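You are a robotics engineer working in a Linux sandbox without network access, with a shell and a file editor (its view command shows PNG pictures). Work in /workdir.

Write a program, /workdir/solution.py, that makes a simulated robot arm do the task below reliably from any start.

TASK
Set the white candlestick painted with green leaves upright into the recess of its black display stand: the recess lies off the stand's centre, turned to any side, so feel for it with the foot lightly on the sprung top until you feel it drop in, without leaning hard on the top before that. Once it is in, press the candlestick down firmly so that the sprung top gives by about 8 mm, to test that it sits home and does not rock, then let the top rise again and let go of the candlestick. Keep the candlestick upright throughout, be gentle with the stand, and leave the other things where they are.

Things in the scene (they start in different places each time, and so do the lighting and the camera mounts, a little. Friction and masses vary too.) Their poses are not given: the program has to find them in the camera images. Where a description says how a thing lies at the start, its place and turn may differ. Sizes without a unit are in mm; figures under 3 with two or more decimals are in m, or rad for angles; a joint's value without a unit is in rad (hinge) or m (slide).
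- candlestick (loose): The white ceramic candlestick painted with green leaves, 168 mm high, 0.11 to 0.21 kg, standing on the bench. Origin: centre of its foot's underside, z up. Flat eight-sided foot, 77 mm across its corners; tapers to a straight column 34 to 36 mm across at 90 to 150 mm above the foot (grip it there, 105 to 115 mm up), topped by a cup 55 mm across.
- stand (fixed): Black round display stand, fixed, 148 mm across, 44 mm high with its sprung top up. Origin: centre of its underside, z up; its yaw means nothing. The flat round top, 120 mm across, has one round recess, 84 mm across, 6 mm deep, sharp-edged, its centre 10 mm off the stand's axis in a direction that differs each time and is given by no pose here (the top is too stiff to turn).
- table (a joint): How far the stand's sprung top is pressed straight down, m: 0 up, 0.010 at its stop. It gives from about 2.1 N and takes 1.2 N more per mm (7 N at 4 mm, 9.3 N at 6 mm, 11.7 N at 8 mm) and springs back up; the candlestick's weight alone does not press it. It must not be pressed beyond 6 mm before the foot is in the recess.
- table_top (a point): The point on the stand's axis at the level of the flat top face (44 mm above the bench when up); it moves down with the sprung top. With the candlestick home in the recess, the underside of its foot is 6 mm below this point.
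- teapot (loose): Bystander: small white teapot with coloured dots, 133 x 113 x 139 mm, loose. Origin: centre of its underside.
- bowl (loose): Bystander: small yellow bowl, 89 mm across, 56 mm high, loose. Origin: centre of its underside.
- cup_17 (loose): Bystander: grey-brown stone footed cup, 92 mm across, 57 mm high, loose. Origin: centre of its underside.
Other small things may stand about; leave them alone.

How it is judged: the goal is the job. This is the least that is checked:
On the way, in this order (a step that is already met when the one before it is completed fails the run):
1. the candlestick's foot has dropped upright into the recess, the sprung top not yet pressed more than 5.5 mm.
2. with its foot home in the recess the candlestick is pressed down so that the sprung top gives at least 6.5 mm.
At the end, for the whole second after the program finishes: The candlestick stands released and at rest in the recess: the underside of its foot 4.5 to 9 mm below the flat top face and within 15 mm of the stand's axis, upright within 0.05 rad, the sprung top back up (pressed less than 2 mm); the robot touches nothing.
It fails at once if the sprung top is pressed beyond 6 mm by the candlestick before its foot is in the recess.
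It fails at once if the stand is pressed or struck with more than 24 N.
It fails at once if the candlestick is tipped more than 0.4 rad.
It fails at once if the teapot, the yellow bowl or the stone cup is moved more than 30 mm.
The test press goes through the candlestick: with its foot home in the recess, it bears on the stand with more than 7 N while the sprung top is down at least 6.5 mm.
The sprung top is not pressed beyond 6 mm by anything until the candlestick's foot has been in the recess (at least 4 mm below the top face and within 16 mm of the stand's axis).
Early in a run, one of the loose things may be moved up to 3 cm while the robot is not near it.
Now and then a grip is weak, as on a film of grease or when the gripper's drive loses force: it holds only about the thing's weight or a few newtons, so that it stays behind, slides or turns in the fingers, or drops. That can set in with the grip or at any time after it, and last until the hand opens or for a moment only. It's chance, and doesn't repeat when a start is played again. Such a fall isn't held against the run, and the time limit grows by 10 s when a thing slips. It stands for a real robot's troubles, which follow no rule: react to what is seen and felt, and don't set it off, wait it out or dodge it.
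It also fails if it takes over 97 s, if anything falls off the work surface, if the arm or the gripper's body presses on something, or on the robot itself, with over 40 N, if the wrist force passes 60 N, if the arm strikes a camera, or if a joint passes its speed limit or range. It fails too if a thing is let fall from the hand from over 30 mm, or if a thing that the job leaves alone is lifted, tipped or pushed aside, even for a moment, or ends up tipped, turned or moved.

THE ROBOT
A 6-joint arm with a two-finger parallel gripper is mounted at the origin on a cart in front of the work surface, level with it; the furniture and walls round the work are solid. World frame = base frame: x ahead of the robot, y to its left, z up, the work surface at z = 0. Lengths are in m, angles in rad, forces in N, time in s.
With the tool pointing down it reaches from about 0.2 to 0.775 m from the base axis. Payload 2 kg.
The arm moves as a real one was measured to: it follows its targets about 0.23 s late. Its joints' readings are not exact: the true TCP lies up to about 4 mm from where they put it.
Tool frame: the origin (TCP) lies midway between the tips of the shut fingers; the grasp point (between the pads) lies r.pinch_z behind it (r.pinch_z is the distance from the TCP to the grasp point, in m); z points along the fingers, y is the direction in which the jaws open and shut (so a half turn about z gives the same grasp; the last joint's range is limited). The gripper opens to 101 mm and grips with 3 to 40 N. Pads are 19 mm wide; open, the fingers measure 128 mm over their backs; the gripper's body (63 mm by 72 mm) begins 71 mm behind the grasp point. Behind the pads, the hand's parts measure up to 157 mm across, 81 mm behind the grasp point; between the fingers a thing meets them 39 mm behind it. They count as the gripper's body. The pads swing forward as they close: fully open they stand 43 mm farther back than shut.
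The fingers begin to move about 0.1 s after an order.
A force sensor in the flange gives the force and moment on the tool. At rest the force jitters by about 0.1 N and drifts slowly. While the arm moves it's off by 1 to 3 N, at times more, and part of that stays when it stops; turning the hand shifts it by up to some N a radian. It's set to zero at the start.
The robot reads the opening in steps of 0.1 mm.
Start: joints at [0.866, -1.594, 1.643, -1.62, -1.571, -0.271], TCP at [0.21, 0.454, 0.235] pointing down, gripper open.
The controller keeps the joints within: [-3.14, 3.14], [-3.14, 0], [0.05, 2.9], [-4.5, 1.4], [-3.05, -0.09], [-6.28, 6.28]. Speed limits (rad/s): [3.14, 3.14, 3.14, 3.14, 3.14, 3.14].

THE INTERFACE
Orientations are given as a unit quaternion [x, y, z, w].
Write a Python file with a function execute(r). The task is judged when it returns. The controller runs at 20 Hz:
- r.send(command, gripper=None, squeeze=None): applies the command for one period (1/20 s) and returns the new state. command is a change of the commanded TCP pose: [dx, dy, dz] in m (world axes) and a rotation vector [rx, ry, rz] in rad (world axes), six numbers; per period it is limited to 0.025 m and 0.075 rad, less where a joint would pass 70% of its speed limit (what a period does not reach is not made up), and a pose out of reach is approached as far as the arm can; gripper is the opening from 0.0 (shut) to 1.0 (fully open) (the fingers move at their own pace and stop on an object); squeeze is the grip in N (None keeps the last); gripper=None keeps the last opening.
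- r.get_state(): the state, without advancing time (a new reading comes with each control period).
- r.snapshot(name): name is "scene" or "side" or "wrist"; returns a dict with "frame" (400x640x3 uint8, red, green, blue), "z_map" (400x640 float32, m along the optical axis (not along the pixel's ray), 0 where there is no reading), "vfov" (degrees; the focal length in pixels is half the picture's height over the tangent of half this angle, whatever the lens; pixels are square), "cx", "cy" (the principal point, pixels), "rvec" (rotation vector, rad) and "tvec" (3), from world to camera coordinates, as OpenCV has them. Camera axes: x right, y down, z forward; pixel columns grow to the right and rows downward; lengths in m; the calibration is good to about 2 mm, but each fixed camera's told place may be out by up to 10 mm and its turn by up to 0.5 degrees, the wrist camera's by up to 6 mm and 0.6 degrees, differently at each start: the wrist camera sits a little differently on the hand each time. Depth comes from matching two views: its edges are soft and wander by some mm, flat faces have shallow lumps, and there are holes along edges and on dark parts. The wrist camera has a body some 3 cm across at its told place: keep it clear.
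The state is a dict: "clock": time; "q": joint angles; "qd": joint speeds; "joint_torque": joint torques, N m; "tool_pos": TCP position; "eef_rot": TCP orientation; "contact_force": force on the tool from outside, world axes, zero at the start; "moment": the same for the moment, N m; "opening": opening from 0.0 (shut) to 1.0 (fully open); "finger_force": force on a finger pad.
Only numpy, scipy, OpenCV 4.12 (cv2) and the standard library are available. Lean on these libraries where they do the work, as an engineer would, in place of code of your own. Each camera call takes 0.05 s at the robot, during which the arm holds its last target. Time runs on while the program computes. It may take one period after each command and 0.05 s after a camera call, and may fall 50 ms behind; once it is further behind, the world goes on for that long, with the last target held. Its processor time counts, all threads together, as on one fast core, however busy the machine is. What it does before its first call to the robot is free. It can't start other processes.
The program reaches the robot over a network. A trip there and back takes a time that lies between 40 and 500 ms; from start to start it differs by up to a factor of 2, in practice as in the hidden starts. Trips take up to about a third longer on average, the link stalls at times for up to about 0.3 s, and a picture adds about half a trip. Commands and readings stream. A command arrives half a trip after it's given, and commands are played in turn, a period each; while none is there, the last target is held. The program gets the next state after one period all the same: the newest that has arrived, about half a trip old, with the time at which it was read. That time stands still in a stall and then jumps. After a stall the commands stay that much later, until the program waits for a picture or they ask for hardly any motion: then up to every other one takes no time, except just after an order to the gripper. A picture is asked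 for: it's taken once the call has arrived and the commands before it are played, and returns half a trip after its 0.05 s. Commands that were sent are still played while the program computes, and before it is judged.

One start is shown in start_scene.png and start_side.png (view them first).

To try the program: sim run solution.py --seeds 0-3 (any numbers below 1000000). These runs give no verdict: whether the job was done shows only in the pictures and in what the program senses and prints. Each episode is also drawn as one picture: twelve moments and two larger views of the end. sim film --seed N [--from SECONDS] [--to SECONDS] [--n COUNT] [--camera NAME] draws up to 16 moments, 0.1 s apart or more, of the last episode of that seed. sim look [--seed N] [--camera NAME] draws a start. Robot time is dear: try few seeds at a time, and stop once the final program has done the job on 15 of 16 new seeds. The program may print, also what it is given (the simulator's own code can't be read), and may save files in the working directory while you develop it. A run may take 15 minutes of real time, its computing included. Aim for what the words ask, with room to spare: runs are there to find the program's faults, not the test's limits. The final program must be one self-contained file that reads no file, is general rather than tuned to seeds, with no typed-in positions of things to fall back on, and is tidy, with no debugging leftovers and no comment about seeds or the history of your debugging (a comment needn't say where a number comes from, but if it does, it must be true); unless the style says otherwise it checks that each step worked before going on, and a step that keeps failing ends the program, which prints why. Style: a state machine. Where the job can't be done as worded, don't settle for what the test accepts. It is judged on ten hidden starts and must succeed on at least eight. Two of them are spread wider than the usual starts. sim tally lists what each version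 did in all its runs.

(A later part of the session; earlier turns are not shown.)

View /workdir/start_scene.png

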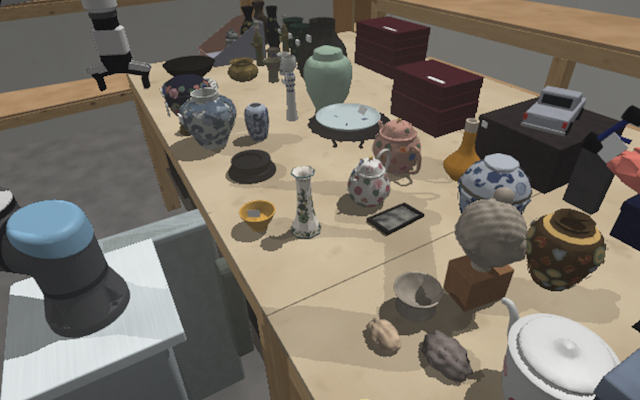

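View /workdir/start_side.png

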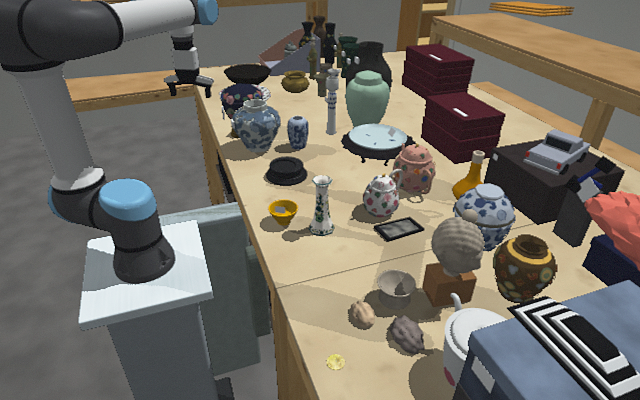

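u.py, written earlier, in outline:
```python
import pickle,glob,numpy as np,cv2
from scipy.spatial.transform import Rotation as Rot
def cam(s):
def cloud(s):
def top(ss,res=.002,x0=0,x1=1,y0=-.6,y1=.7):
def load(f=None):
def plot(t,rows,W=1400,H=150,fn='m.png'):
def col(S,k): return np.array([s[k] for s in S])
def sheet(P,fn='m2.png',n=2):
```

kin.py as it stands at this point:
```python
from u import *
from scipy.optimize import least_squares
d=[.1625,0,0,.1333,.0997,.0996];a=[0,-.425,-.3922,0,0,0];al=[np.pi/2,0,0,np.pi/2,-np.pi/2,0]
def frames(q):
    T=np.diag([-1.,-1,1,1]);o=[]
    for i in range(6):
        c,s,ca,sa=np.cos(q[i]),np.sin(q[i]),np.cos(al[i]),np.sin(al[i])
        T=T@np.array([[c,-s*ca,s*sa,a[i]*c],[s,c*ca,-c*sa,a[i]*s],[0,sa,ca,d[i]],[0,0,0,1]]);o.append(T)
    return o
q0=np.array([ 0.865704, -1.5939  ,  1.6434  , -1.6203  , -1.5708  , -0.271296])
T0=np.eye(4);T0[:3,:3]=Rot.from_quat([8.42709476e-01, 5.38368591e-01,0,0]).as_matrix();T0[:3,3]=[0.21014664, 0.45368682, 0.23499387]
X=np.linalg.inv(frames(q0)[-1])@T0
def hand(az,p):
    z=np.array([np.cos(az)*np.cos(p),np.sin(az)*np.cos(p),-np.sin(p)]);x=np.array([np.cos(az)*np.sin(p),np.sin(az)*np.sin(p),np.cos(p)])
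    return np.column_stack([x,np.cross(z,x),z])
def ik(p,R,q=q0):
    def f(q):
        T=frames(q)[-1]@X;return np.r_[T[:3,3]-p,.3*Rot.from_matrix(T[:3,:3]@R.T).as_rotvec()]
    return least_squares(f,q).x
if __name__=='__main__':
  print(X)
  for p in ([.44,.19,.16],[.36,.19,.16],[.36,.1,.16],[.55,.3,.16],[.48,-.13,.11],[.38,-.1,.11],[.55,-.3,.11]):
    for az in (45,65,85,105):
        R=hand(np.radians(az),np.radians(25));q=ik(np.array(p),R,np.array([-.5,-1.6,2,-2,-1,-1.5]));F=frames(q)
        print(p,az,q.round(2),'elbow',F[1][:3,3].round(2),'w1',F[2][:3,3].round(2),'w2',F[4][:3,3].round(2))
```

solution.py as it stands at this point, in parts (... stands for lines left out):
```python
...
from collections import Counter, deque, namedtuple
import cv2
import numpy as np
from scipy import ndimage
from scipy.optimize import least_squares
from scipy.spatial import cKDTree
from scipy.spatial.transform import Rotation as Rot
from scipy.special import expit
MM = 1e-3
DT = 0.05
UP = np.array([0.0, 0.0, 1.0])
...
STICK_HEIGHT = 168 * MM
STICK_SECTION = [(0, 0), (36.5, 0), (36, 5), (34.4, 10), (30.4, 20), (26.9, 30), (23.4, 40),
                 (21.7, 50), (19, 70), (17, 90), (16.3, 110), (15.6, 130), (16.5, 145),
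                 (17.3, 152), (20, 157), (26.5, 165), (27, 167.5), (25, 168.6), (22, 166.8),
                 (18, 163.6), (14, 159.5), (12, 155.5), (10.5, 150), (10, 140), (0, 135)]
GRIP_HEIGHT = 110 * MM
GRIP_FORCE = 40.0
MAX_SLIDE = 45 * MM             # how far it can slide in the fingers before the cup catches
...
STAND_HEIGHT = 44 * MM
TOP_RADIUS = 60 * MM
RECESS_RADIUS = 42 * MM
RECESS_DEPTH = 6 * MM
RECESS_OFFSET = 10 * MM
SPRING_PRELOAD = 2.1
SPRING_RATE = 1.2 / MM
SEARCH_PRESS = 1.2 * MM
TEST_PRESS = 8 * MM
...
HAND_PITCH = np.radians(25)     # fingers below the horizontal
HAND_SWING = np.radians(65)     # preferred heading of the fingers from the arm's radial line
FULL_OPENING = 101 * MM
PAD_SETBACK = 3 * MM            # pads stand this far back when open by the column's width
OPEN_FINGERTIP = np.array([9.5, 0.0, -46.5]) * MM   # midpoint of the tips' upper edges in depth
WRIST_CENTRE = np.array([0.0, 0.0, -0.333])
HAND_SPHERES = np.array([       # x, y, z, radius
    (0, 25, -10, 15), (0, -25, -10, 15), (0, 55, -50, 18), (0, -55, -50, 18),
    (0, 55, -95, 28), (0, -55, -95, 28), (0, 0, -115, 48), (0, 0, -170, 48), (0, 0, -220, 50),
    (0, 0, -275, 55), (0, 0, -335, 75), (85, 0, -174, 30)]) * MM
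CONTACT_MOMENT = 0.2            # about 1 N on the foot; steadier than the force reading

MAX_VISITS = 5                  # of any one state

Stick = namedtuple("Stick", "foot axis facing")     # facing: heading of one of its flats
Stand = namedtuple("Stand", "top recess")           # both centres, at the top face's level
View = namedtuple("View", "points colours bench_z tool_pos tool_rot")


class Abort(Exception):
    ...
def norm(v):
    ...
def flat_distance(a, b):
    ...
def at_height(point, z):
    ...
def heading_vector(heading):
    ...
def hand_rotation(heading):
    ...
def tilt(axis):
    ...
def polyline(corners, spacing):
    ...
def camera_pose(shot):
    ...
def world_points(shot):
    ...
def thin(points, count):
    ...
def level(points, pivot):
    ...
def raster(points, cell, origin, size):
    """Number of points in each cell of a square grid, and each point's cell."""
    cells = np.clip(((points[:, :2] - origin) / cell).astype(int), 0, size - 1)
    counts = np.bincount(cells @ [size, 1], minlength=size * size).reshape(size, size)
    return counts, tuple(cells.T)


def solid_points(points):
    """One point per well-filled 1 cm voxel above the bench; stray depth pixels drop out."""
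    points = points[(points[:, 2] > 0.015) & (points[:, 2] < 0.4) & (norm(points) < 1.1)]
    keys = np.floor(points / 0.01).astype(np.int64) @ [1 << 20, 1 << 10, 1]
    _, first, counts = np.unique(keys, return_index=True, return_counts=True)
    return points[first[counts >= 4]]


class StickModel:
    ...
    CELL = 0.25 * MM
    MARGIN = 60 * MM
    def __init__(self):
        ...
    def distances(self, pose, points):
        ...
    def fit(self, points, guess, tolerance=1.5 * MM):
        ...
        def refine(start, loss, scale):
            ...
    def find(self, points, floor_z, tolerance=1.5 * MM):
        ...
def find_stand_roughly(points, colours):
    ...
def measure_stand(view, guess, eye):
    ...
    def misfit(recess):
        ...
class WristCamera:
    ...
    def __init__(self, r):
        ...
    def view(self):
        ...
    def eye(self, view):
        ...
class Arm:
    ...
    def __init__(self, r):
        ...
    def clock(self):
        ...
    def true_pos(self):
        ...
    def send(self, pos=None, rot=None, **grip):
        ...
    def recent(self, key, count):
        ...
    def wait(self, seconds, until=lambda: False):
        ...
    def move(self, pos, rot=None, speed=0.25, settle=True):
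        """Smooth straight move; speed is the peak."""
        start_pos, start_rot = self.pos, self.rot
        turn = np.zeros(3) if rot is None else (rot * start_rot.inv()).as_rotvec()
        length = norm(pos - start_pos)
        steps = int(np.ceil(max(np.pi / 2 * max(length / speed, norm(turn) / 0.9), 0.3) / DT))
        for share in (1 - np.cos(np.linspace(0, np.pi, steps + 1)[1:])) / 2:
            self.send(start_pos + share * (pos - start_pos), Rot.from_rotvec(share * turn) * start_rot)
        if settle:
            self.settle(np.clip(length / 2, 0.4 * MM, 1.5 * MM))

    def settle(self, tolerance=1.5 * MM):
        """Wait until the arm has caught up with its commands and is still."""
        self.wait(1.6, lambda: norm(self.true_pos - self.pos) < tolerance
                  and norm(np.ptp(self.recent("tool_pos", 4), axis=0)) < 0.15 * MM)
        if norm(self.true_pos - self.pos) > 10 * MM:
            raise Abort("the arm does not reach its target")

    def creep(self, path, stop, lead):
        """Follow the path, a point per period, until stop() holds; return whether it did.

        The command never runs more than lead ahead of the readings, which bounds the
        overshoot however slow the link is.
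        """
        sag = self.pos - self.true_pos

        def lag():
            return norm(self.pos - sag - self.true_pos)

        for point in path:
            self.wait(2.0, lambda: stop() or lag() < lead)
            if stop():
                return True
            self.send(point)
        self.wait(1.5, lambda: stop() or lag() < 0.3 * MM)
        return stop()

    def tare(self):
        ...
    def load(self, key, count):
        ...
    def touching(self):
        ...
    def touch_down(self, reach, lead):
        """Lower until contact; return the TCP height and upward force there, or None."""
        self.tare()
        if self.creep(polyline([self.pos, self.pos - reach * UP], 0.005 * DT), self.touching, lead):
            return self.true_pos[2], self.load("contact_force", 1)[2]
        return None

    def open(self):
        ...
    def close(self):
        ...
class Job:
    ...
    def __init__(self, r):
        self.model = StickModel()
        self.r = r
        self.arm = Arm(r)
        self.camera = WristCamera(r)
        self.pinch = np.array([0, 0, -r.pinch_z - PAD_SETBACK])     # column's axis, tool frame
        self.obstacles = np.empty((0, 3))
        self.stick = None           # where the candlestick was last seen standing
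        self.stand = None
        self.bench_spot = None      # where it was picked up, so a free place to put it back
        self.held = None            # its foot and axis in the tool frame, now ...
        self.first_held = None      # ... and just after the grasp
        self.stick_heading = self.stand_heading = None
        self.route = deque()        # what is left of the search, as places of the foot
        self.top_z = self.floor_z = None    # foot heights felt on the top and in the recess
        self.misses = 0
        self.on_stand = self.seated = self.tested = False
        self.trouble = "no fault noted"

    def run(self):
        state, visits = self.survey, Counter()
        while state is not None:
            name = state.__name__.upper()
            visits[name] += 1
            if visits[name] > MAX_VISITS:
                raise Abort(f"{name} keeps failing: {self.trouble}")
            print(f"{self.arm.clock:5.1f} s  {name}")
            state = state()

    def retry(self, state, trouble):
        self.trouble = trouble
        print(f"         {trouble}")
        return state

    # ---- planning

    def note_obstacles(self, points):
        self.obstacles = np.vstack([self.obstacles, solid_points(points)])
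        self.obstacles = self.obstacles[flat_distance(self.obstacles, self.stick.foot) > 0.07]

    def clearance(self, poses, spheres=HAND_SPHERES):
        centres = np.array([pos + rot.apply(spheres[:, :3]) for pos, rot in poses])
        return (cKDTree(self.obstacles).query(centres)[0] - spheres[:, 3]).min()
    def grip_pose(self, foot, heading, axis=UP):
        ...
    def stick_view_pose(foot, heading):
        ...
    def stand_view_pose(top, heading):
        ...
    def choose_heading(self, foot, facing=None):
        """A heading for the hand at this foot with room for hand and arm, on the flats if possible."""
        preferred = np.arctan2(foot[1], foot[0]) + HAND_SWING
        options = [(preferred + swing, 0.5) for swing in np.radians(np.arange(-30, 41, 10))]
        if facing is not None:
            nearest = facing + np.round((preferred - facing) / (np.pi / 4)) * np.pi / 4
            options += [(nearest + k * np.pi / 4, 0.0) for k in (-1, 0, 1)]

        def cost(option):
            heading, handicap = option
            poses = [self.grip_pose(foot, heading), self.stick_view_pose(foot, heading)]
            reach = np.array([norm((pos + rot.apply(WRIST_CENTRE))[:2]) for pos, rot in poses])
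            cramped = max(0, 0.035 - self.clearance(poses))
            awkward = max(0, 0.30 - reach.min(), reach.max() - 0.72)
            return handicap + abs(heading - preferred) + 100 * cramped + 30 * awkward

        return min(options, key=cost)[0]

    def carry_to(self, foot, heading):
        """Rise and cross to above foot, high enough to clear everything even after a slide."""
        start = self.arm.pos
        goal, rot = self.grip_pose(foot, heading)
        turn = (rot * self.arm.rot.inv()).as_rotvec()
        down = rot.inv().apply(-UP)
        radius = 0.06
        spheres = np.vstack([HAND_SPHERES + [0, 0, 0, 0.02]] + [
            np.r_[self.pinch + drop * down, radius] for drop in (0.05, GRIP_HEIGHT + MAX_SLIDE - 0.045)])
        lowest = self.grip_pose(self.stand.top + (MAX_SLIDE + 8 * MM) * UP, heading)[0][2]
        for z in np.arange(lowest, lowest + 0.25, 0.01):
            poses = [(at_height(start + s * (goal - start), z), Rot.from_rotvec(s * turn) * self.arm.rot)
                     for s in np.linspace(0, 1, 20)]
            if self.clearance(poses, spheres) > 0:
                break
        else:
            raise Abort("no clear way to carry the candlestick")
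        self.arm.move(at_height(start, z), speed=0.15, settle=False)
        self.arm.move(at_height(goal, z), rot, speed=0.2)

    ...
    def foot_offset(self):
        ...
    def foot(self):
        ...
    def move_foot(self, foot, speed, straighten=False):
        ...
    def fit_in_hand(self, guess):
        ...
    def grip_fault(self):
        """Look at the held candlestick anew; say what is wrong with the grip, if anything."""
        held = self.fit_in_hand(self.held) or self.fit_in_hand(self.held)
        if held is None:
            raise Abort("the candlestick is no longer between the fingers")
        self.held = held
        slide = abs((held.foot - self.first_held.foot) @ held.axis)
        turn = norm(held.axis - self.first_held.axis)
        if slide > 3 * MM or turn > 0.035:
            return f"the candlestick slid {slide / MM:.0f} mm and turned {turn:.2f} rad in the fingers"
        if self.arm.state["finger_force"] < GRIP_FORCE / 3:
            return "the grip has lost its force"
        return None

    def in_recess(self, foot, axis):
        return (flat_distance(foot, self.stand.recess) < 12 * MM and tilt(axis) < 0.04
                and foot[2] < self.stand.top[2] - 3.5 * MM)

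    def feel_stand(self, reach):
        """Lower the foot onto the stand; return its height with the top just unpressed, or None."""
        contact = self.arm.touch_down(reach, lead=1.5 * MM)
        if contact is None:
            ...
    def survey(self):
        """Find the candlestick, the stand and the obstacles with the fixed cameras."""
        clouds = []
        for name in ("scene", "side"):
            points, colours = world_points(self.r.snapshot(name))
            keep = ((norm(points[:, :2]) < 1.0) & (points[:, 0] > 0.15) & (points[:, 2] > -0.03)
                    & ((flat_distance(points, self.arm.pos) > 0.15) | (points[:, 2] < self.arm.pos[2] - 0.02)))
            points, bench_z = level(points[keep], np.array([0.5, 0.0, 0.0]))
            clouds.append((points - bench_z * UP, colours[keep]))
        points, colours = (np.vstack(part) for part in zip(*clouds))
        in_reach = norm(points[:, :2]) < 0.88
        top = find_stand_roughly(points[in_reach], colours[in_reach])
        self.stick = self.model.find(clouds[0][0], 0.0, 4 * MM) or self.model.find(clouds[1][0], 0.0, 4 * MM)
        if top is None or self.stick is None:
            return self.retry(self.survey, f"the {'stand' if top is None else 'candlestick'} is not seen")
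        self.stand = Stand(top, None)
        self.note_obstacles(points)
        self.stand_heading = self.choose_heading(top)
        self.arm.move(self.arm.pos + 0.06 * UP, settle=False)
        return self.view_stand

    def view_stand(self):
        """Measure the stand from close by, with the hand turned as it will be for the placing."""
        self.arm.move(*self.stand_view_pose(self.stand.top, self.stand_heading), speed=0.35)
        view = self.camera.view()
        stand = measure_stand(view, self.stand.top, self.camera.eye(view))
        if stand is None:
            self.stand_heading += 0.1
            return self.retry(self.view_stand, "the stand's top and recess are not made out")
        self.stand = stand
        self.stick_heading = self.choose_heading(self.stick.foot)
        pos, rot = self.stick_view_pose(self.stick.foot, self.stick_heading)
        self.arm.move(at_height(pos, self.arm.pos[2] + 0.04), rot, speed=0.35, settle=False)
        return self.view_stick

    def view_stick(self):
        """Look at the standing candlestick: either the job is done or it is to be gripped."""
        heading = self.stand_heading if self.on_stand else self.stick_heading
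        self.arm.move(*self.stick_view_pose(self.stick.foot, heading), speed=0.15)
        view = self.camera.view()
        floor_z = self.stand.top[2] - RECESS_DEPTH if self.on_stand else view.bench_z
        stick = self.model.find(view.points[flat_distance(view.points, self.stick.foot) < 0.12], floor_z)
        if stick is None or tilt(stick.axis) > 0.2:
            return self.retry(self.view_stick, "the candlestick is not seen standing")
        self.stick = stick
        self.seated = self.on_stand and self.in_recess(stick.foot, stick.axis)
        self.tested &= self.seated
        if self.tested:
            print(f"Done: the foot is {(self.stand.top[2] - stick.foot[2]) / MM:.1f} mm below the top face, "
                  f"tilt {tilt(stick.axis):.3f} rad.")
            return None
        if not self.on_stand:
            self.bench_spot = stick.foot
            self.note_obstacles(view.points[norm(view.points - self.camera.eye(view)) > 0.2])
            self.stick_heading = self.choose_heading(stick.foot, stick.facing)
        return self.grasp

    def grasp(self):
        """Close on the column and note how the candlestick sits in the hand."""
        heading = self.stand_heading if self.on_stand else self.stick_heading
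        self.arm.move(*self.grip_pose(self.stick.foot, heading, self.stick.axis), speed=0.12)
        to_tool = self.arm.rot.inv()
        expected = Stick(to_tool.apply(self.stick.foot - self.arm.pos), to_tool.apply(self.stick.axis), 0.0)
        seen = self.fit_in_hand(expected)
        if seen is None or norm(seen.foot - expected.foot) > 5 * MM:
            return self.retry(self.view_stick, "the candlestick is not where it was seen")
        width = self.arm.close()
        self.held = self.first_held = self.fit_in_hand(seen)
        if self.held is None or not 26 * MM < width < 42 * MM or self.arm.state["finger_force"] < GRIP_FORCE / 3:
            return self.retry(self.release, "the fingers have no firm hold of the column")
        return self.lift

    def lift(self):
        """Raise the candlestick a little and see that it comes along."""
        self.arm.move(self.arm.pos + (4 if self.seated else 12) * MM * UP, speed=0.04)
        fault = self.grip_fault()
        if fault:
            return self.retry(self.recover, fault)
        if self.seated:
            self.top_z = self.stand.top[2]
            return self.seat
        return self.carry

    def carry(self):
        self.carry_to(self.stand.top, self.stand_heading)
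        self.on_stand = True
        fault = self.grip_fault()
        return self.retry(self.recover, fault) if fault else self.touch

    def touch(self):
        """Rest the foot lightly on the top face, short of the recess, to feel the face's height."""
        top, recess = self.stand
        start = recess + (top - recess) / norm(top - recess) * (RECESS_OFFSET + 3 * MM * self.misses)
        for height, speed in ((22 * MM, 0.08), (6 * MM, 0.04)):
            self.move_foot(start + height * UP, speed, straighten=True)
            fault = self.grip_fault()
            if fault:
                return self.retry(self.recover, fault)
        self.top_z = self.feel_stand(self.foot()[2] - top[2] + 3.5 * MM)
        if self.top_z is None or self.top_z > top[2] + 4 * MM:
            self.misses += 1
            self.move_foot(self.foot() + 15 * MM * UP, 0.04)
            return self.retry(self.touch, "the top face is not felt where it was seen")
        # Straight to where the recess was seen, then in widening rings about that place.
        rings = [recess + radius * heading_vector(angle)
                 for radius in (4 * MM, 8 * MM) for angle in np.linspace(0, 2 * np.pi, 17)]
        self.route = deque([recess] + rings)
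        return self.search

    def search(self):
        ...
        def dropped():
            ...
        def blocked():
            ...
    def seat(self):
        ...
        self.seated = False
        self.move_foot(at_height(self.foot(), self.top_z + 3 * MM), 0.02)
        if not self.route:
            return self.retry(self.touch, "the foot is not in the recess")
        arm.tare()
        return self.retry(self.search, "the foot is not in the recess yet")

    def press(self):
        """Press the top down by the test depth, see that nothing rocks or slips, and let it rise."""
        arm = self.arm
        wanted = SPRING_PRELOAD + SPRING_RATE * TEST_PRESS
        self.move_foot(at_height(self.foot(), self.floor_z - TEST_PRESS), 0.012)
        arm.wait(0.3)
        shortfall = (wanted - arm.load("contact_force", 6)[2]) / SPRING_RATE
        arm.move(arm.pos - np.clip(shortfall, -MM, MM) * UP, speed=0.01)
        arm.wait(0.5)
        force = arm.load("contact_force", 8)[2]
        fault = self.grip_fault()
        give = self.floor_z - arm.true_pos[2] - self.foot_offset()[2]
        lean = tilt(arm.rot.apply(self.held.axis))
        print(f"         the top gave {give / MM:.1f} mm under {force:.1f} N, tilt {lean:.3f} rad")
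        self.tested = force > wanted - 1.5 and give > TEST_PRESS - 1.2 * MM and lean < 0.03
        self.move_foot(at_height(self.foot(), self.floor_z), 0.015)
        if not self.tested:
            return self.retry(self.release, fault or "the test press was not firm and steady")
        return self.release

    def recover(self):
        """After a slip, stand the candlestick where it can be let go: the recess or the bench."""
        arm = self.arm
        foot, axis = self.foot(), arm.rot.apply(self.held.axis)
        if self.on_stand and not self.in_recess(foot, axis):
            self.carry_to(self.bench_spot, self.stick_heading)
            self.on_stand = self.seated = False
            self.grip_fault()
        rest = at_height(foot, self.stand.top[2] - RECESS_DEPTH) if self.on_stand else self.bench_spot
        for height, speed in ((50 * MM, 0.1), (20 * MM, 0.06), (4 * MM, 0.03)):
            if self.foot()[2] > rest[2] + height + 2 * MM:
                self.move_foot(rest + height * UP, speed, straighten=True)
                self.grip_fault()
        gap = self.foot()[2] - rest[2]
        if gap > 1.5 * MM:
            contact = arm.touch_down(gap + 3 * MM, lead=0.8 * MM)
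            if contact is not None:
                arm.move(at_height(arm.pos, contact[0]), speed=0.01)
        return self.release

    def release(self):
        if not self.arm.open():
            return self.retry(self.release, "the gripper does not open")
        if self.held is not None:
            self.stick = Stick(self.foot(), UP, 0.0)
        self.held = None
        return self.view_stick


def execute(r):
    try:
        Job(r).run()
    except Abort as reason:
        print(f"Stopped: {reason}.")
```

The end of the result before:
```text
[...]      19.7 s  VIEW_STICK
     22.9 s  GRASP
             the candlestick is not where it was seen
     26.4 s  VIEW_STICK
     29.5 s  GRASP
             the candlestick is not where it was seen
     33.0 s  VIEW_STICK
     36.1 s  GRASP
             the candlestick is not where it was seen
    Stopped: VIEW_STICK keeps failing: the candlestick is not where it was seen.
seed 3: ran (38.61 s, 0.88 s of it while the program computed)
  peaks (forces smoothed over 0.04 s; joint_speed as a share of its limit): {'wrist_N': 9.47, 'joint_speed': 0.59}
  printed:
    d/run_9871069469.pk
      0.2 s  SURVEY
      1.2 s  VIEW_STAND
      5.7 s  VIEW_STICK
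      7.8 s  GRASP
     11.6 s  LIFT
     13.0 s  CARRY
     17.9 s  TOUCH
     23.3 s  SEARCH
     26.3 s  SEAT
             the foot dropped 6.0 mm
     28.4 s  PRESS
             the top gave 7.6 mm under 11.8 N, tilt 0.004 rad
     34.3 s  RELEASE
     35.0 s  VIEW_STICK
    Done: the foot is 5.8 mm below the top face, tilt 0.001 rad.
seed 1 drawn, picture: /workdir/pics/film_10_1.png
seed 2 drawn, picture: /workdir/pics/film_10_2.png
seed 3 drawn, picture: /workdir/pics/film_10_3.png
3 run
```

```bash
cd /workdir; cat > t5.py <<'E'
from u import *
import solution as s,sys
S,P=load('d/run_9871033347.pk')
class R:
    pinch_z=.015
    def snapshot(s,n):return s.p
    def get_state(s):return s.p['st']
r=R();r.p=P[0];J=s.Job(r);print(J.camera.shift)
of=J.model.fit
def ff(*a):
    o=of(*a);print('   share %.2f'%o[1],len(a[0]),o[0]);return o
J.model.fit=ff
R0=s.hand_rotation(0);g=s.Stick(J.pinch-R0.inv().apply([0,0,.11]),R0.inv().apply([0,0,1]),0)
for i in (4,5,6,7):
    r.p=P[i];v=J.camera.view();print(i,v.tool_pos,v.bench_z)
    if i%2==0: J.model.find(v.points[s.flat_distance(v.points,v.tool_pos)<.2],v.bench_z)
    else: h=J.fit_in_hand(g);print(h and R0.apply(h.foot-g.foot))
sheet([P[4],P[5],dz(P[4]),dz(P[5])])
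S,P=load('d/run_9870997596.pk');t=col(S,'clock');k=t>21;p=col(S,'tool_pos')[k&(t<36.3)];k&=t<36.3
plot(t[k],[('p',p-p[-1]),('F',col(S,'contact_force')[k]-col(S,'contact_force')[k][:20].mean(0)),('M',col(S,'moment')[k]-col(S,'moment')[k][:20].mean(0))],H=250,fn='m3.png')
E
python3 t5.py
```

View /workdir/m2.png

View /workdir/m3.png

View /workdir/pics/film_10_3.png

```text
[ 0.0045 -0.0008  0.0004]
4 [ 0.4133 -0.1876  0.1492] -0.0004970346739186653
   share 0.95 9419 Stick(foot=array([ 0.4957, -0.1239, -0.0003]), axis=array([-0.0005,  0.0007,  1.    ]), facing=np.float64(0.18022687958357858))
5 [ 0.5077 -0.1128  0.1027] 0.00027424207334831506
   share 0.95 18174 Stick(foot=array([ 0.4954, -0.1226,  0.0003]), axis=array([-0.0017, -0.0018,  1.    ]), facing=np.float64(0.17681444909433383))
[ 0.0031 -0.0053 -0.0002]
6 [ 0.4084 -0.1509  0.1503] 0.0008775952425898767
   share 0.96 9720 Stick(foot=array([ 0.4943, -0.1238,  0.001 ]), axis=array([ 0.0009, -0.0001,  1.    ]), facing=np.float64(0.18724156887029175))
7 [ 0.5065 -0.1127  0.104 ] 0.0003328556413391595
   share 0.95 17764 Stick(foot=array([ 0.4954, -0.1226,  0.0002]), axis=array([-0.0014, -0.0018,  1.    ]), facing=np.float64(0.18593489513756442))
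[ 0.0042 -0.0058 -0.0016]
```

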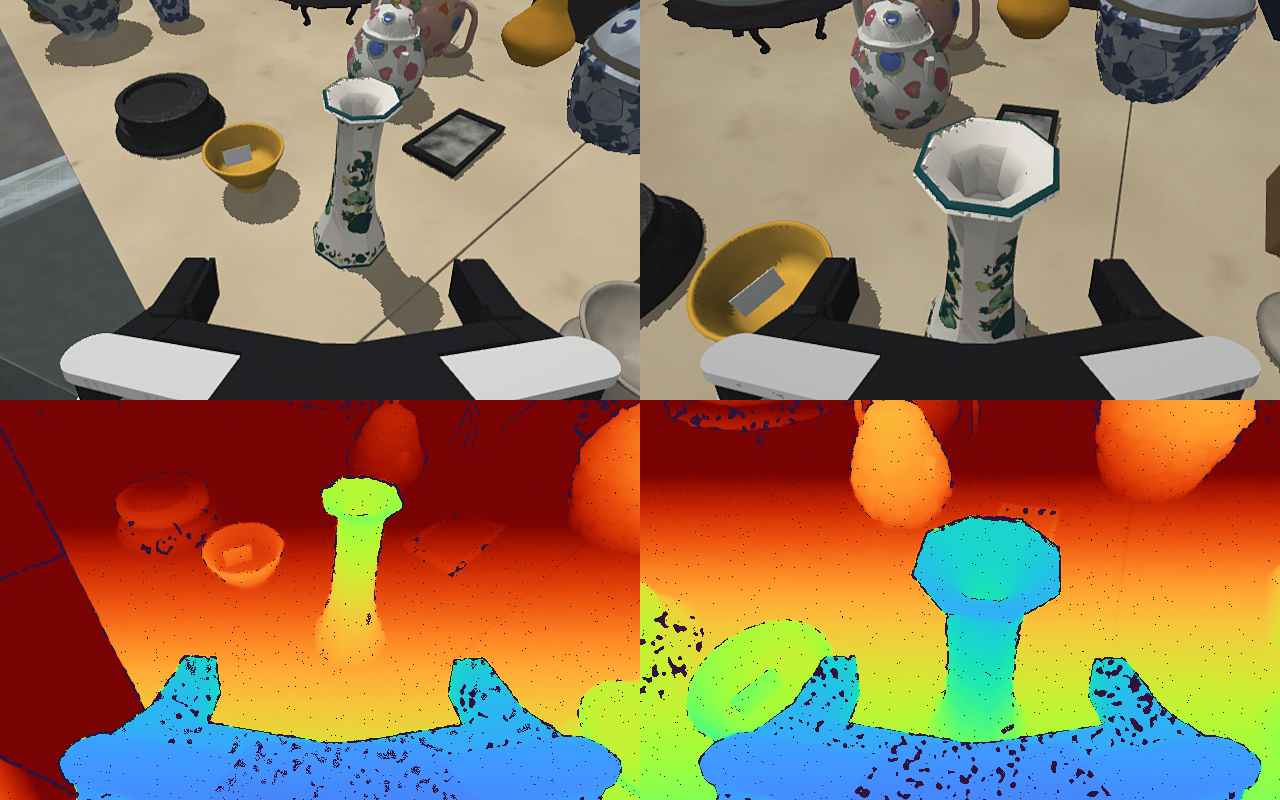

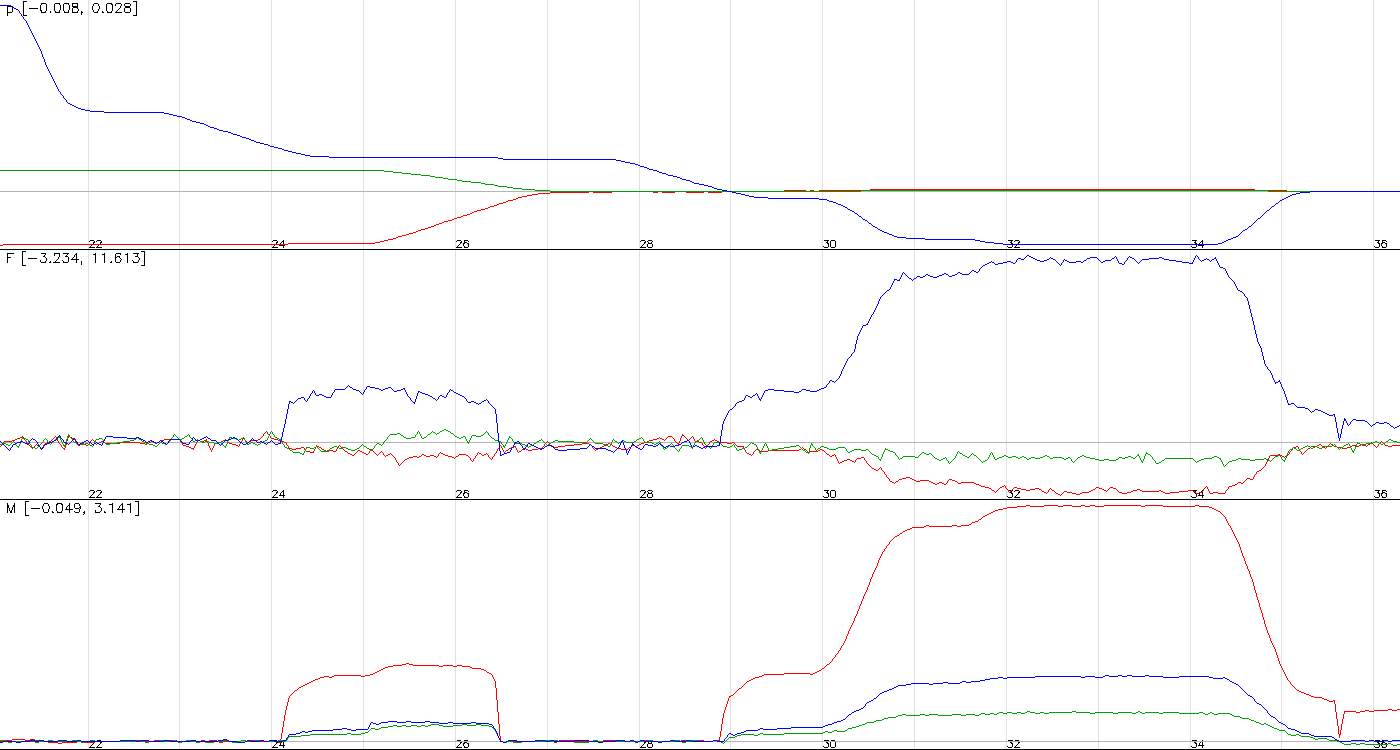

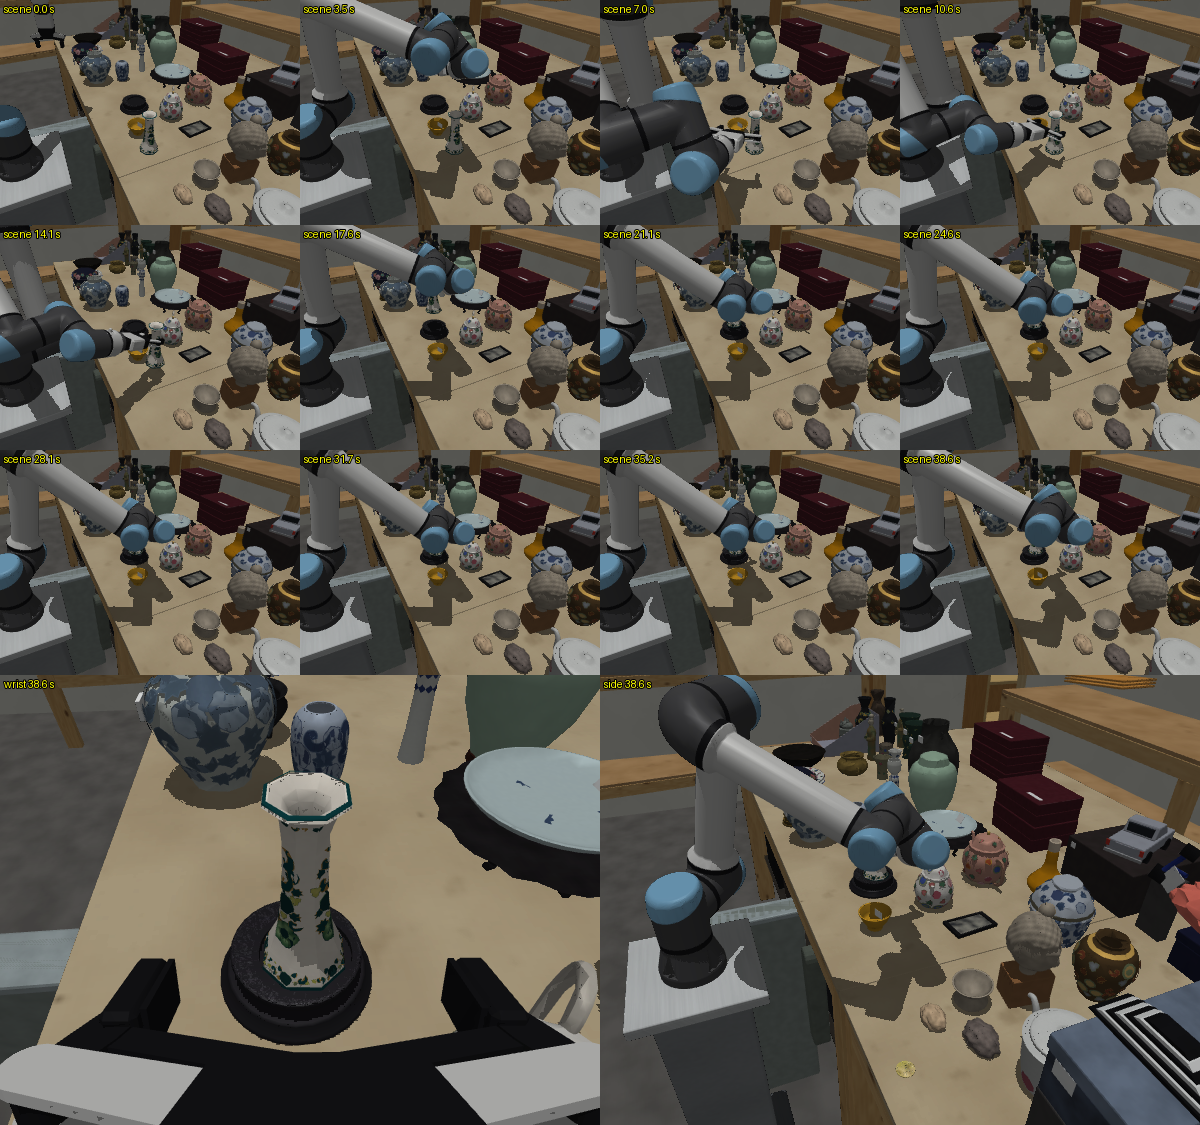

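```bash
cd /workdir; cat > t5.py <<'E'
from u import *
import solution as s,sys
S,P=load('d/run_9871033347.pk')
t=col(S,'clock');k=t<14
plot(t[k],[('q',col(S,'q')[k]),('qd123',col(S,'qd')[k,:3]),('qd456',col(S,'qd')[k,3:]),('err',np.clip(col(S,'tool_pos')-col(S,'cmd'),-.01,.01)[k])],H=200,fn='m3.png')
class R:
    pinch_z=.015;i=-1
    def snapshot(s,n):s.i+=1;return P[s.i]
    def get_state(s):return P[0]['st']
    def send(s,*a,**k):return P[0]['st']
r=R();J=s.Job(r);J.arm.move=lambda *a,**k:0
J.survey();J.view_stand();J.view_stick();print(J.stick_heading)
for h in np.radians([10,55,100]):
  for pos,rot in (J.grip_pose(J.stick.foot,h),J.stick_view_pose(J.stick.foot,h)):
    d,i=s.cKDTree(J.obstacles).query(pos+rot.apply(s.HAND_SPHERES[:,:3]));d-=s.HAND_SPHERES[:,3];j=d.argmin();print(h,j,d[j],J.obstacles[i[j]])
E
python3 t5.py
```

View /workdir/m3.png

```text
0.3658584617393982
0.17453292519943295 4 0.030406482258547706 [ 0.4583 -0.2444  0.142 ]
0.17453292519943295 0 0.08218564174902891 [ 0.4583 -0.2444  0.142 ]
0.9599310885968813 6 0.0029179026880032377 [ 0.4583 -0.2444  0.142 ]
0.9599310885968813 2 0.008537062475683681 [ 0.4607 -0.2534  0.1477]
1.7453292519943295 5 0.014446146455682787 [ 0.4583 -0.2444  0.142 ]
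1.7453292519943295 3 0.008981931175988719 [ 0.4607 -0.2534  0.1477]
```

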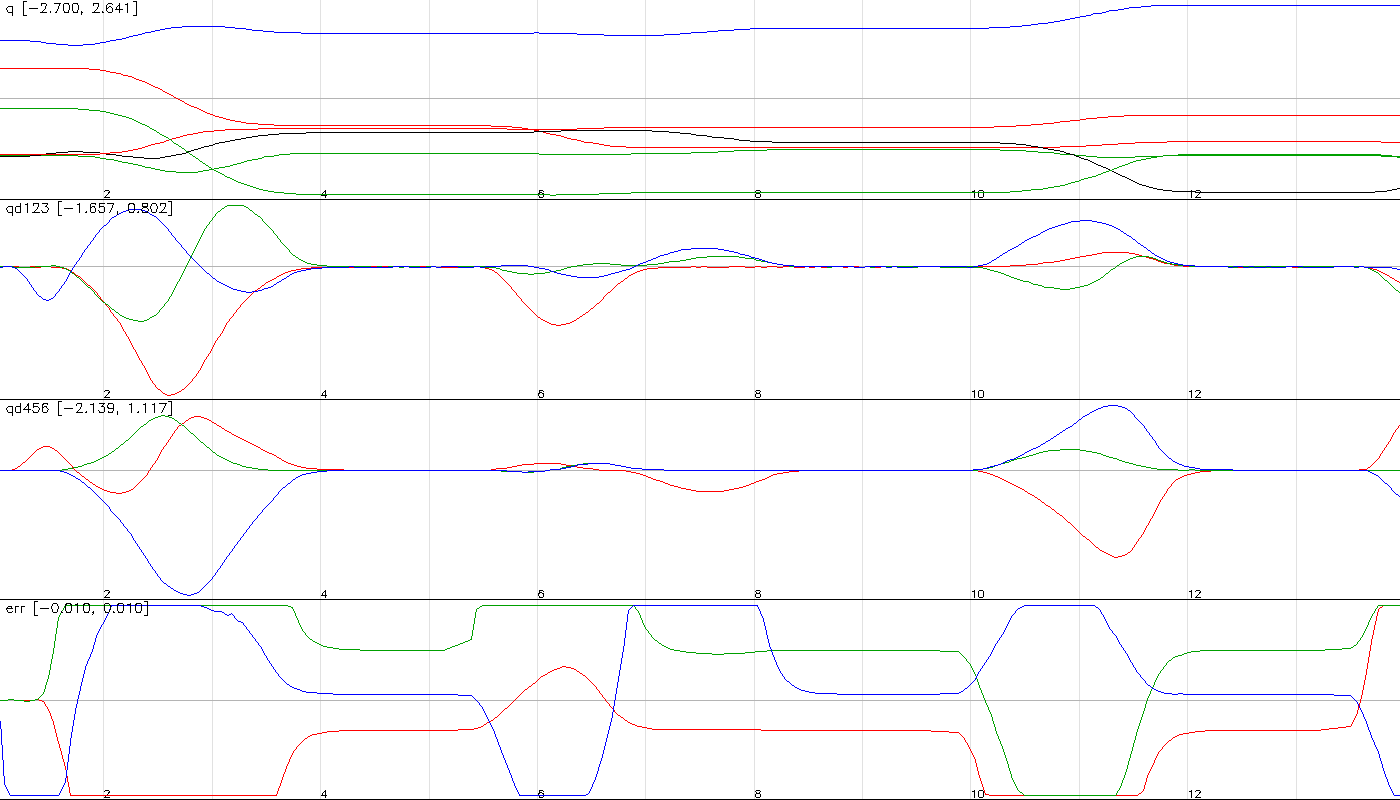

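```bash
cd /workdir; cat > ed.py <<'E'
s=open('solution.py').read()
def rep(a,b):
    global s
    assert s.count(a)==1,(s.count(a),a);s=s.replace(a,b)
def between(a,b,new):
    global s
    i=s.index(a);j=s.index(b,i);s=s[:i]+new+s[j:]
rep('''def solid_points(points):
    """One point per well-filled 1 cm voxel''','''def solid_points(points, min_count):
    """One point per well-filled 1 cm voxel''')
rep('counts >= 4]','counts >= min_count]')
rep('''def note_obstacles(self, points):
        self.obstacles = np.vstack([self.obstacles, solid_points(points)])''','''def note_obstacles(self, points, min_count):
        self.obstacles = np.vstack([self.obstacles, solid_points(points, min_count)])''')
rep('self.note_obstacles(points)','self.note_obstacles(points, min_count=4)')
rep('self.camera.eye(view)) > 0.2])','self.camera.eye(view)) > 0.22], min_count=30)')
s=s.replace('true_pos','read_pos')
rep('norm(turn) / 0.9)','norm(turn) / TURN_SPEED)')
rep('CONTACT_MOMENT = 0.2 ','TURN_SPEED = 0.7\nCONTACT_MOMENT = 0.2 ')
between('    def settle(self','    def creep(','''    def travel(self, pos, rot, speed):
        """Move through free space, and make up what the controller's limits cut off."""
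        for _ in range(3):
            self.move(pos, rot, speed)
            read_rot = Rot.from_quat(self.state["eef_rot"])
            if norm(self.read_pos - pos) < 0.6 * MM and (read_rot * rot.inv()).magnitude() < 0.004:
                return
            self.pos, self.rot = self.read_pos, read_rot
        if norm(self.read_pos - pos) > 3 * MM:
            raise Abort("the arm does not reach its target")

    def settle(self, tolerance=1.5 * MM):
        """Wait until the arm has caught up with its commands and is still."""
        def still():
            return norm(np.ptp(self.recent("tool_pos", 4), axis=0)) < 0.15 * MM

        self.wait(1.6, lambda: still() and norm(self.read_pos - self.pos) < tolerance)
        self.wait(1.5, still)

''')
rep('''            options += [(nearest + k * np.pi / 4, 0.0) for k in (-1, 0, 1)]
''','''            options += [(h, 0.0) for h in nearest + np.radians([-45, 0, 45]) if -0.53 < h - preferred < 0.7]
''')
rep('self.arm.move(at_height(goal, z), rot, speed=0.2)','self.arm.travel(at_height(goal, z), rot, speed=0.2)')
rep('self.arm.move(*self.stand_view_pose(self.stand.top, self.stand_heading), speed=0.35)','self.arm.travel(*self.stand_view_pose(self.stand.top, self.stand_heading), speed=0.3)')
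rep('''        pos, rot = self.stick_view_pose(self.stick.foot, self.stick_heading)
        self.arm.move(at_height(pos, self.arm.pos[2] + 0.04), rot, speed=0.35, settle=False)
''','')
rep('''        heading = self.stand_heading if self.on_stand else self.stick_heading
        self.arm.move(*self.stick_view_pose(self.stick.foot, heading), speed=0.15)
        view = self.camera.view()
        floor_z = self.stand.top[2] - RECESS_DEPTH if self.on_stand else view.bench_z
''','''        floor_z = self.stand.top[2] - (RECESS_DEPTH if self.on_stand else STAND_HEIGHT)
        pos, rot = self.stick_view_pose(at_height(self.stick.foot, floor_z), self.heading)
        if flat_distance(pos, self.arm.pos) > 0.15:
            self.arm.move(at_height(pos, max(self.arm.pos[2], STICK_HEIGHT + 0.1)), rot, speed=0.3, settle=False)
        self.arm.travel(pos, rot, speed=0.15)
        view = self.camera.view()
''')
rep('''        heading = self.stand_heading if self.on_stand else self.stick_heading
        self.arm.move(*self.grip_pose(self.stick.foot, heading, self.stick.axis), speed=0.12)''','''        self.arm.travel(*self.grip_pose(self.stick.foot, self.heading, self.stick.axis), speed=0.12)''')
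rep("# where the candlestick was last seen standing","# where the candlestick was last seen")
rep("self.on_stand = self.seated = self.tested = False","self.seated = self.tested = False")
rep('''    def run(self):''','''    @property
    def on_stand(self):
        return flat_distance(self.stick.foot, self.stand.top) < TOP_RADIUS

    @property
    def heading(self):
        return self.stand_heading if self.on_stand else self.stick_heading

    def run(self):''')
rep('''        if held is None:
            raise Abort("the candlestick is no longer between the fingers")
        self.held = held
''','''        self.arm.send()
        if held is None and self.arm.state["opening"] * FULL_OPENING > 20 * MM:
            raise Abort("the candlestick is not made out between the fingers")
        self.held = held
        if held is None:
            return "the candlestick has left the fingers"
        self.stick = Stick(self.foot(), self.arm.rot.apply(held.axis), 0.0)
''')
rep("        self.on_stand = True\n","")
between('        # Straight to where','    def press(self','''        # Straight to where the recess was seen, then in widening half rings about that place.
        self.route = deque([[recess]] + [
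            [recess + radius * heading_vector(angle) for angle in np.linspace(first, first + np.pi, 9)]
            for radius in (4 * MM, 8 * MM) for first in (0, np.pi)])
        return self.search

    def slide(self, places, z, support):
        """Slide the foot through the places, using them up; return whether its load changed on the way."""
        arm = self.arm

        def dropped():
            return arm.load("contact_force", 3)[2] < 0.4 * support

        def caught():
            force = arm.load("contact_force", 3)
            return norm(force[:2]) > support + 1.5 or force[2] > support + 2.0

        while places:
            goal = at_height(places[0], z) - self.foot_offset()
            way = goal - arm.pos
            if arm.creep(polyline([arm.pos, goal], CREEP_SPEED * DT), lambda: dropped() or caught(), lead=2 * MM):
                if caught():
                    sideways = at_height(arm.load("contact_force", 3), 0)
                    step = 1.5 * MM * sideways / max(norm(sideways), 1.0)
                else:   # the foot has only just cleared the rim: go on a little, to stand off the wall
                    step = 2 * MM * way / max(norm(way), MM)
                arm.move(at_height(arm.read_pos + step, goal[2]), speed=0.01)
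                return True
            places.pop(0)
        return False

    def search(self):
        """Slide the foot lightly over the top until the support under it is felt to go."""
        arm = self.arm
        z = self.top_z - SEARCH_PRESS
        self.move_foot(at_height(self.foot(), z), 0.01)
        arm.wait(0.2)
        support = arm.load("contact_force", 5)[2]
        if support < SPRING_PRELOAD / 2 and not arm.touching():
            return self.seat
        while self.route:
            changed = self.slide(self.route[0], z, support)
            fault = self.grip_fault()
            if fault:
                return self.retry(self.recover, fault)
            if changed:
                arm.wait(0.2)
                if arm.load("contact_force", 5)[2] < 0.5 * support:
                    return self.seat
                return self.search_afresh("the foot caught on something")
            self.route.popleft()
        return self.search_afresh("the recess is not felt")

    def search_afresh(self, trouble):
        """Take the foot off the top and zero the force, then go on with the search."""
        self.seated = False
        self.move_foot(at_height(self.foot(), self.top_z + 3 * MM), 0.02)
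        self.arm.tare()
        return self.retry(self.search if self.route else self.touch, trouble)

    def seat(self):
        """Lower the foot to the recess's floor and check that it lies the recess's depth down."""
        self.floor_z = self.feel_stand(self.foot()[2] - self.top_z + RECESS_DEPTH + 3 * MM)
        self.arm.settle()
        fault = self.grip_fault()
        if fault:
            return self.retry(self.recover, fault)
        if self.floor_z is None or self.top_z - self.floor_z < RECESS_DEPTH - 2 * MM:
            return self.search_afresh("the foot is not on the recess's floor")
        print(f"         the foot dropped {(self.top_z - self.floor_z) / MM:.1f} mm")
        self.seated = True
        return self.press

''')
rep('reach * UP], 0.005 * DT)','reach * UP], CREEP_SPEED * DT)')
rep('TURN_SPEED = 0.7\n','TURN_SPEED = 0.7\nCREEP_SPEED = 5 * MM\n')
rep("# what is left of the search, as places of the foot","# what is left of the search: legs of places for the foot")
rep('''        fault = self.grip_fault()
        give =''','''        fault = self.grip_fault()
        if self.held is None:
            return self.retry(self.release, fault)
        give =''')
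between('    def recover(self','def execute','''    def recover(self):
        """After a slip, stand the candlestick where it can be let go: the recess or the bench."""
        if self.held is not None and self.on_stand and not self.in_recess(self.stick):
            self.seated = False
            self.carry_to(self.bench_spot, self.stick_heading)
            self.grip_fault()
        rest = at_height(self.stick.foot, self.stand.top[2] - RECESS_DEPTH) if self.on_stand else self.bench_spot
        for height, speed in ((50 * MM, 0.1), (20 * MM, 0.06), (4 * MM, 0.03)):
            if self.held is not None and self.foot()[2] > rest[2] + height + 2 * MM:
                self.move_foot(rest + height * UP, speed, straighten=True)
                self.grip_fault()
        if self.held is not None and self.foot()[2] > rest[2] + 1.5 * MM:
            contact = self.arm.touch_down(self.foot()[2] - rest[2] + 3 * MM, lead=0.8 * MM)
            if contact is not None:
                self.arm.move(at_height(self.arm.pos, contact[0]), speed=0.01)
        return self.release

    def release(self):
        if not self.arm.open():
            return self.retry(self.release, "the gripper does not open")
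        self.held = None
        return self.view_stick


''')
rep('''    def in_recess(self, foot, axis):
        return (flat_distance(foot, self.stand.recess) < 12 * MM and tilt(axis) < 0.04
                and foot[2] < self.stand.top[2] - 3.5 * MM)''','''    def in_recess(self, stick):
        return (flat_distance(stick.foot, self.stand.recess) < 12 * MM and tilt(stick.axis) < 0.04
                and stick.foot[2] < self.stand.top[2] - 3.5 * MM)''')
rep("self.on_stand and self.in_recess(stick.foot, stick.axis)","self.in_recess(stick)")
rep("MAX_VISITS = 5 ","MAX_VISITS = 6 ")
open('solution.py','w').write(s)
E
python3 ed.py; cat > t6.py <<'E'
from kin import *
import solution as s
def path(a,b,q,speed):
    turn=(b[1]*a[1].inv()).as_rotvec();n=int(np.ceil(max(np.pi/2*max(np.linalg.norm(b[0]-a[0])/speed,np.linalg.norm(turn)/.7),.3)/.05));Q=[q]
    for u in (1-np.cos(np.linspace(0,np.pi,n+1)[1:]))/2: Q.append(ik(a[0]+u*(b[0]-a[0]),(Rot.from_rotvec(u*turn)*a[1]).as_matrix(),Q[-1]))
    return np.array(Q)
J=s.Job.__new__(s.Job);J.pinch=np.array([0,0,-.018]);J.obstacles=np.array([[5.,5,5]])
for top,foot in (((.38,.12),(.38,-.1)),((.38,.3),(.42,-.35)),((.68,.3),(.65,-.25)),((.65,.1),(.55,-.35)),((.4,.05),(.6,0))):
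    top=np.r_[top,.044];foot=np.r_[foot,0];h=J.choose_heading(top);g=J.choose_heading(foot,.17)
    a=(T0[:3,3]+[0,0,.06],Rot.from_matrix(T0[:3,:3]));q=ik(a[0],T0[:3,:3]);v=J.stick_view_pose(foot,g);gp=J.grip_pose(foot,g);sp=J.grip_pose(top,h)
    out=[]
    for b,sp_ in ((J.stand_view_pose(top,h),.3),((s.at_height(v[0],.27),v[1]),.3),(v,.15),(gp,.12),((s.at_height(gp[0],.22),gp[1]),.15),((s.at_height(sp[0],.22),sp[1]),.2),(sp,.1),(J.stick_view_pose(top,h),.15)):
        Q=path(a,b,q,sp_);q=Q[-1];a=b;out.append(Q)
    Q=np.vstack(out);print(top,foot,np.degrees([h,g]).round(),'\n',Q.min(0),Q.max(0),(abs(np.diff(Q,axis=0)).max(0)*20).round(1))
E
python3 t6.py; cat solution.py log.py > dev.py; sim run dev.py --seeds 2,4,5,6,7,8 || sim run dev.py --seeds 2-7
```

```text
[0.38  0.12  0.044] [ 0.38 -0.1   0.  ] [83. 55.] 
 [-1.5213 -2.2529  1.4865 -1.6698 -1.5708 -2.8367] [ 0.8657 -1.4653  2.2442 -0.7697 -0.7818 -0.2713] [1.9 0.8 0.7 1.3 0.9 2.4]
[0.38  0.3   0.044] [ 0.42 -0.35  0.  ] [103.  10.] 
 [-1.8141 -1.9834  1.4865 -2.152  -1.5708 -2.7532] [ 0.8657 -1.4204  2.3245 -0.8567 -0.4619 -0.2713] [1.  0.5 0.5 0.7 0.7 1.5]
[0.68  0.3   0.044] [ 0.65 -0.25  0.  ] [89. 55.] 
 [-1.1199 -1.7806  1.0583 -1.7967 -1.5708 -2.4907] [ 0.8657 -0.9094  1.8461 -0.8498 -0.4619 -0.2713] [0.9 0.7 0.6 0.6 0.7 1.1]
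[0.65  0.1   0.044] [ 0.55 -0.35  0.  ] [74. 10.] 
 [-1.4985 -1.9688  1.4865 -2.9069 -1.5708 -2.4108] [ 0.8657 -1.1624  2.2433 -1.1372 -0.4363 -0.2713] [1.2 0.7 0.5 0.8 0.7 1.2]
[0.4   0.05  0.044] [0.6 0.  0. ] [72. 55.] 
 [-1.2042 -2.3368  1.4865 -2.1158 -1.5708 -2.8132] [ 0.8657 -1.2757  2.2266 -0.8707 -0.4598 -0.2713] [2.2 0.9 0.7 1.5 0.9 2.6]
seed 2: ran (41.58 s, 0.92 s of it while the program computed)
  peaks (forces smoothed over 0.04 s; joint_speed as a share of its limit): {'wrist_N': 10.27, 'joint_speed': 0.57}
  printed:
    d/run_234479560.pk
      0.2 s  SURVEY
      1.3 s  VIEW_STAND
      4.7 s  VIEW_STICK
      8.5 s  GRASP
     12.6 s  LIFT
     14.3 s  CARRY
     19.3 s  TOUCH
     24.9 s  SEARCH
     28.6 s  SEAT
             the foot dropped 5.9 mm
     31.3 s  PRESS
             the top gave 8.1 mm under 11.6 N, tilt 0.005 rad
     37.1 s  RELEASE
     37.9 s  VIEW_STICK
    Done: the foot is 6.1 mm below the top face, tilt 0.001 rad.
seed 4: ran (39.55 s, 1.04 s of it while the program computed)
  peaks (forces smoothed over 0.04 s; joint_speed as a share of its limit): {'wrist_N': 10.1, 'joint_speed': 0.52}
  printed:
    d/run_234480273.pk
      0.1 s  SURVEY
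      1.2 s  VIEW_STAND
      4.6 s  VIEW_STICK
      8.1 s  GRASP
     11.9 s  LIFT
     13.5 s  CARRY
     18.0 s  TOUCH
     23.0 s  SEARCH
     26.7 s  SEAT
             the foot dropped 5.8 mm
     29.1 s  PRESS
             the top gave 8.4 mm under 11.6 N, tilt 0.003 rad
     35.0 s  RELEASE
     35.9 s  VIEW_STICK
    Done: the foot is 6.0 mm below the top face, tilt 0.002 rad.
seed 5: ran (37.9 s, 1.07 s of it while the program computed)
  peaks (forces smoothed over 0.04 s; joint_speed as a share of its limit): {'wrist_N': 10.29, 'joint_speed': 0.53}
  printed:
    d/run_234515365.pk
      0.2 s  SURVEY
      1.2 s  VIEW_STAND
      4.7 s  VIEW_STICK
      7.9 s  GRASP
     11.4 s  LIFT
     13.0 s  CARRY
     16.9 s  TOUCH
     22.2 s  SEARCH
     25.5 s  SEAT
             the foot dropped 6.0 mm
     27.9 s  PRESS
             the top gave 7.8 mm under 11.8 N, tilt 0.004 rad
     33.6 s  RELEASE
     34.3 s  VIEW_STICK
    Done: the foot is 5.8 mm below the top face, tilt 0.001 rad.
seed 6: ran (42.03 s, 0.88 s of it while the program computed)
  peaks (forces smoothed over 0.04 s; joint_speed as a share of its limit): {'wrist_N': 10.23, 'joint_speed': 0.49}
  printed:
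    d/run_234528630.pk
      0.2 s  SURVEY
      1.2 s  VIEW_STAND
      4.8 s  VIEW_STICK
      9.3 s  GRASP
     13.1 s  LIFT
     14.6 s  CARRY
     20.9 s  TOUCH
     26.0 s  SEARCH
     29.4 s  SEAT
             the foot dropped 5.9 mm
     31.9 s  PRESS
             the top gave 7.9 mm under 11.7 N, tilt 0.004 rad
     37.6 s  RELEASE
     38.4 s  VIEW_STICK
    Done: the foot is 5.7 mm below the top face, tilt 0.002 rad.
seed 7: ran (39.08 s, 1.09 s of it while the program computed)
  peaks (forces smoothed over 0.04 s; joint_speed as a share of its limit): {'wrist_N': 10.69, 'joint_speed': 0.45}
  printed:
    d/run_394345312.pk
      0.0 s  SURVEY
      1.1 s  VIEW_STAND
      4.7 s  VIEW_STICK
      8.2 s  GRASP
     11.8 s  LIFT
     13.6 s  CARRY
     17.9 s  TOUCH
     23.1 s  SEARCH
     26.8 s  SEAT
             the foot dropped 5.8 mm
     29.1 s  PRESS
             the top gave 8.0 mm under 11.7 N, tilt 0.005 rad
     34.8 s  RELEASE
     35.5 s  VIEW_STICK
    Done: the foot is 5.7 mm below the top face, tilt 0.002 rad.
seed 8: ran (42.61 s, 1.06 s of it while the program computed)
  peaks (forces smoothed over 0.04 s; joint_speed as a share of its limit): {'wrist_N': 10.61, 'joint_speed': 0.44}
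  printed:
    d/run_403153376.pk
      0.0 s  SURVEY
      1.1 s  VIEW_STAND
      4.8 s  VIEW_STICK
      8.9 s  GRASP
     12.9 s  LIFT
     14.8 s  CARRY
     20.0 s  TOUCH
     25.7 s  SEARCH
     29.5 s  SEAT
             the foot dropped 5.9 mm
     32.1 s  PRESS
             the top gave 7.8 mm under 11.7 N, tilt 0.002 rad
     38.0 s  RELEASE
     38.8 s  VIEW_STICK
    Done: the foot is 6.2 mm below the top face, tilt 0.004 rad.
seed 2 drawn, picture: /workdir/pics/film_16_2.png
seed 4 drawn, picture: /workdir/pics/film_16_4.png
seed 5 drawn, picture: /workdir/pics/film_16_5.png
seed 6 drawn, picture: /workdir/pics/film_16_6.png
seed 7 drawn, picture: /workdir/pics/film_16_7.png
seed 8 drawn, picture: /workdir/pics/film_16_8.png
6 run
```

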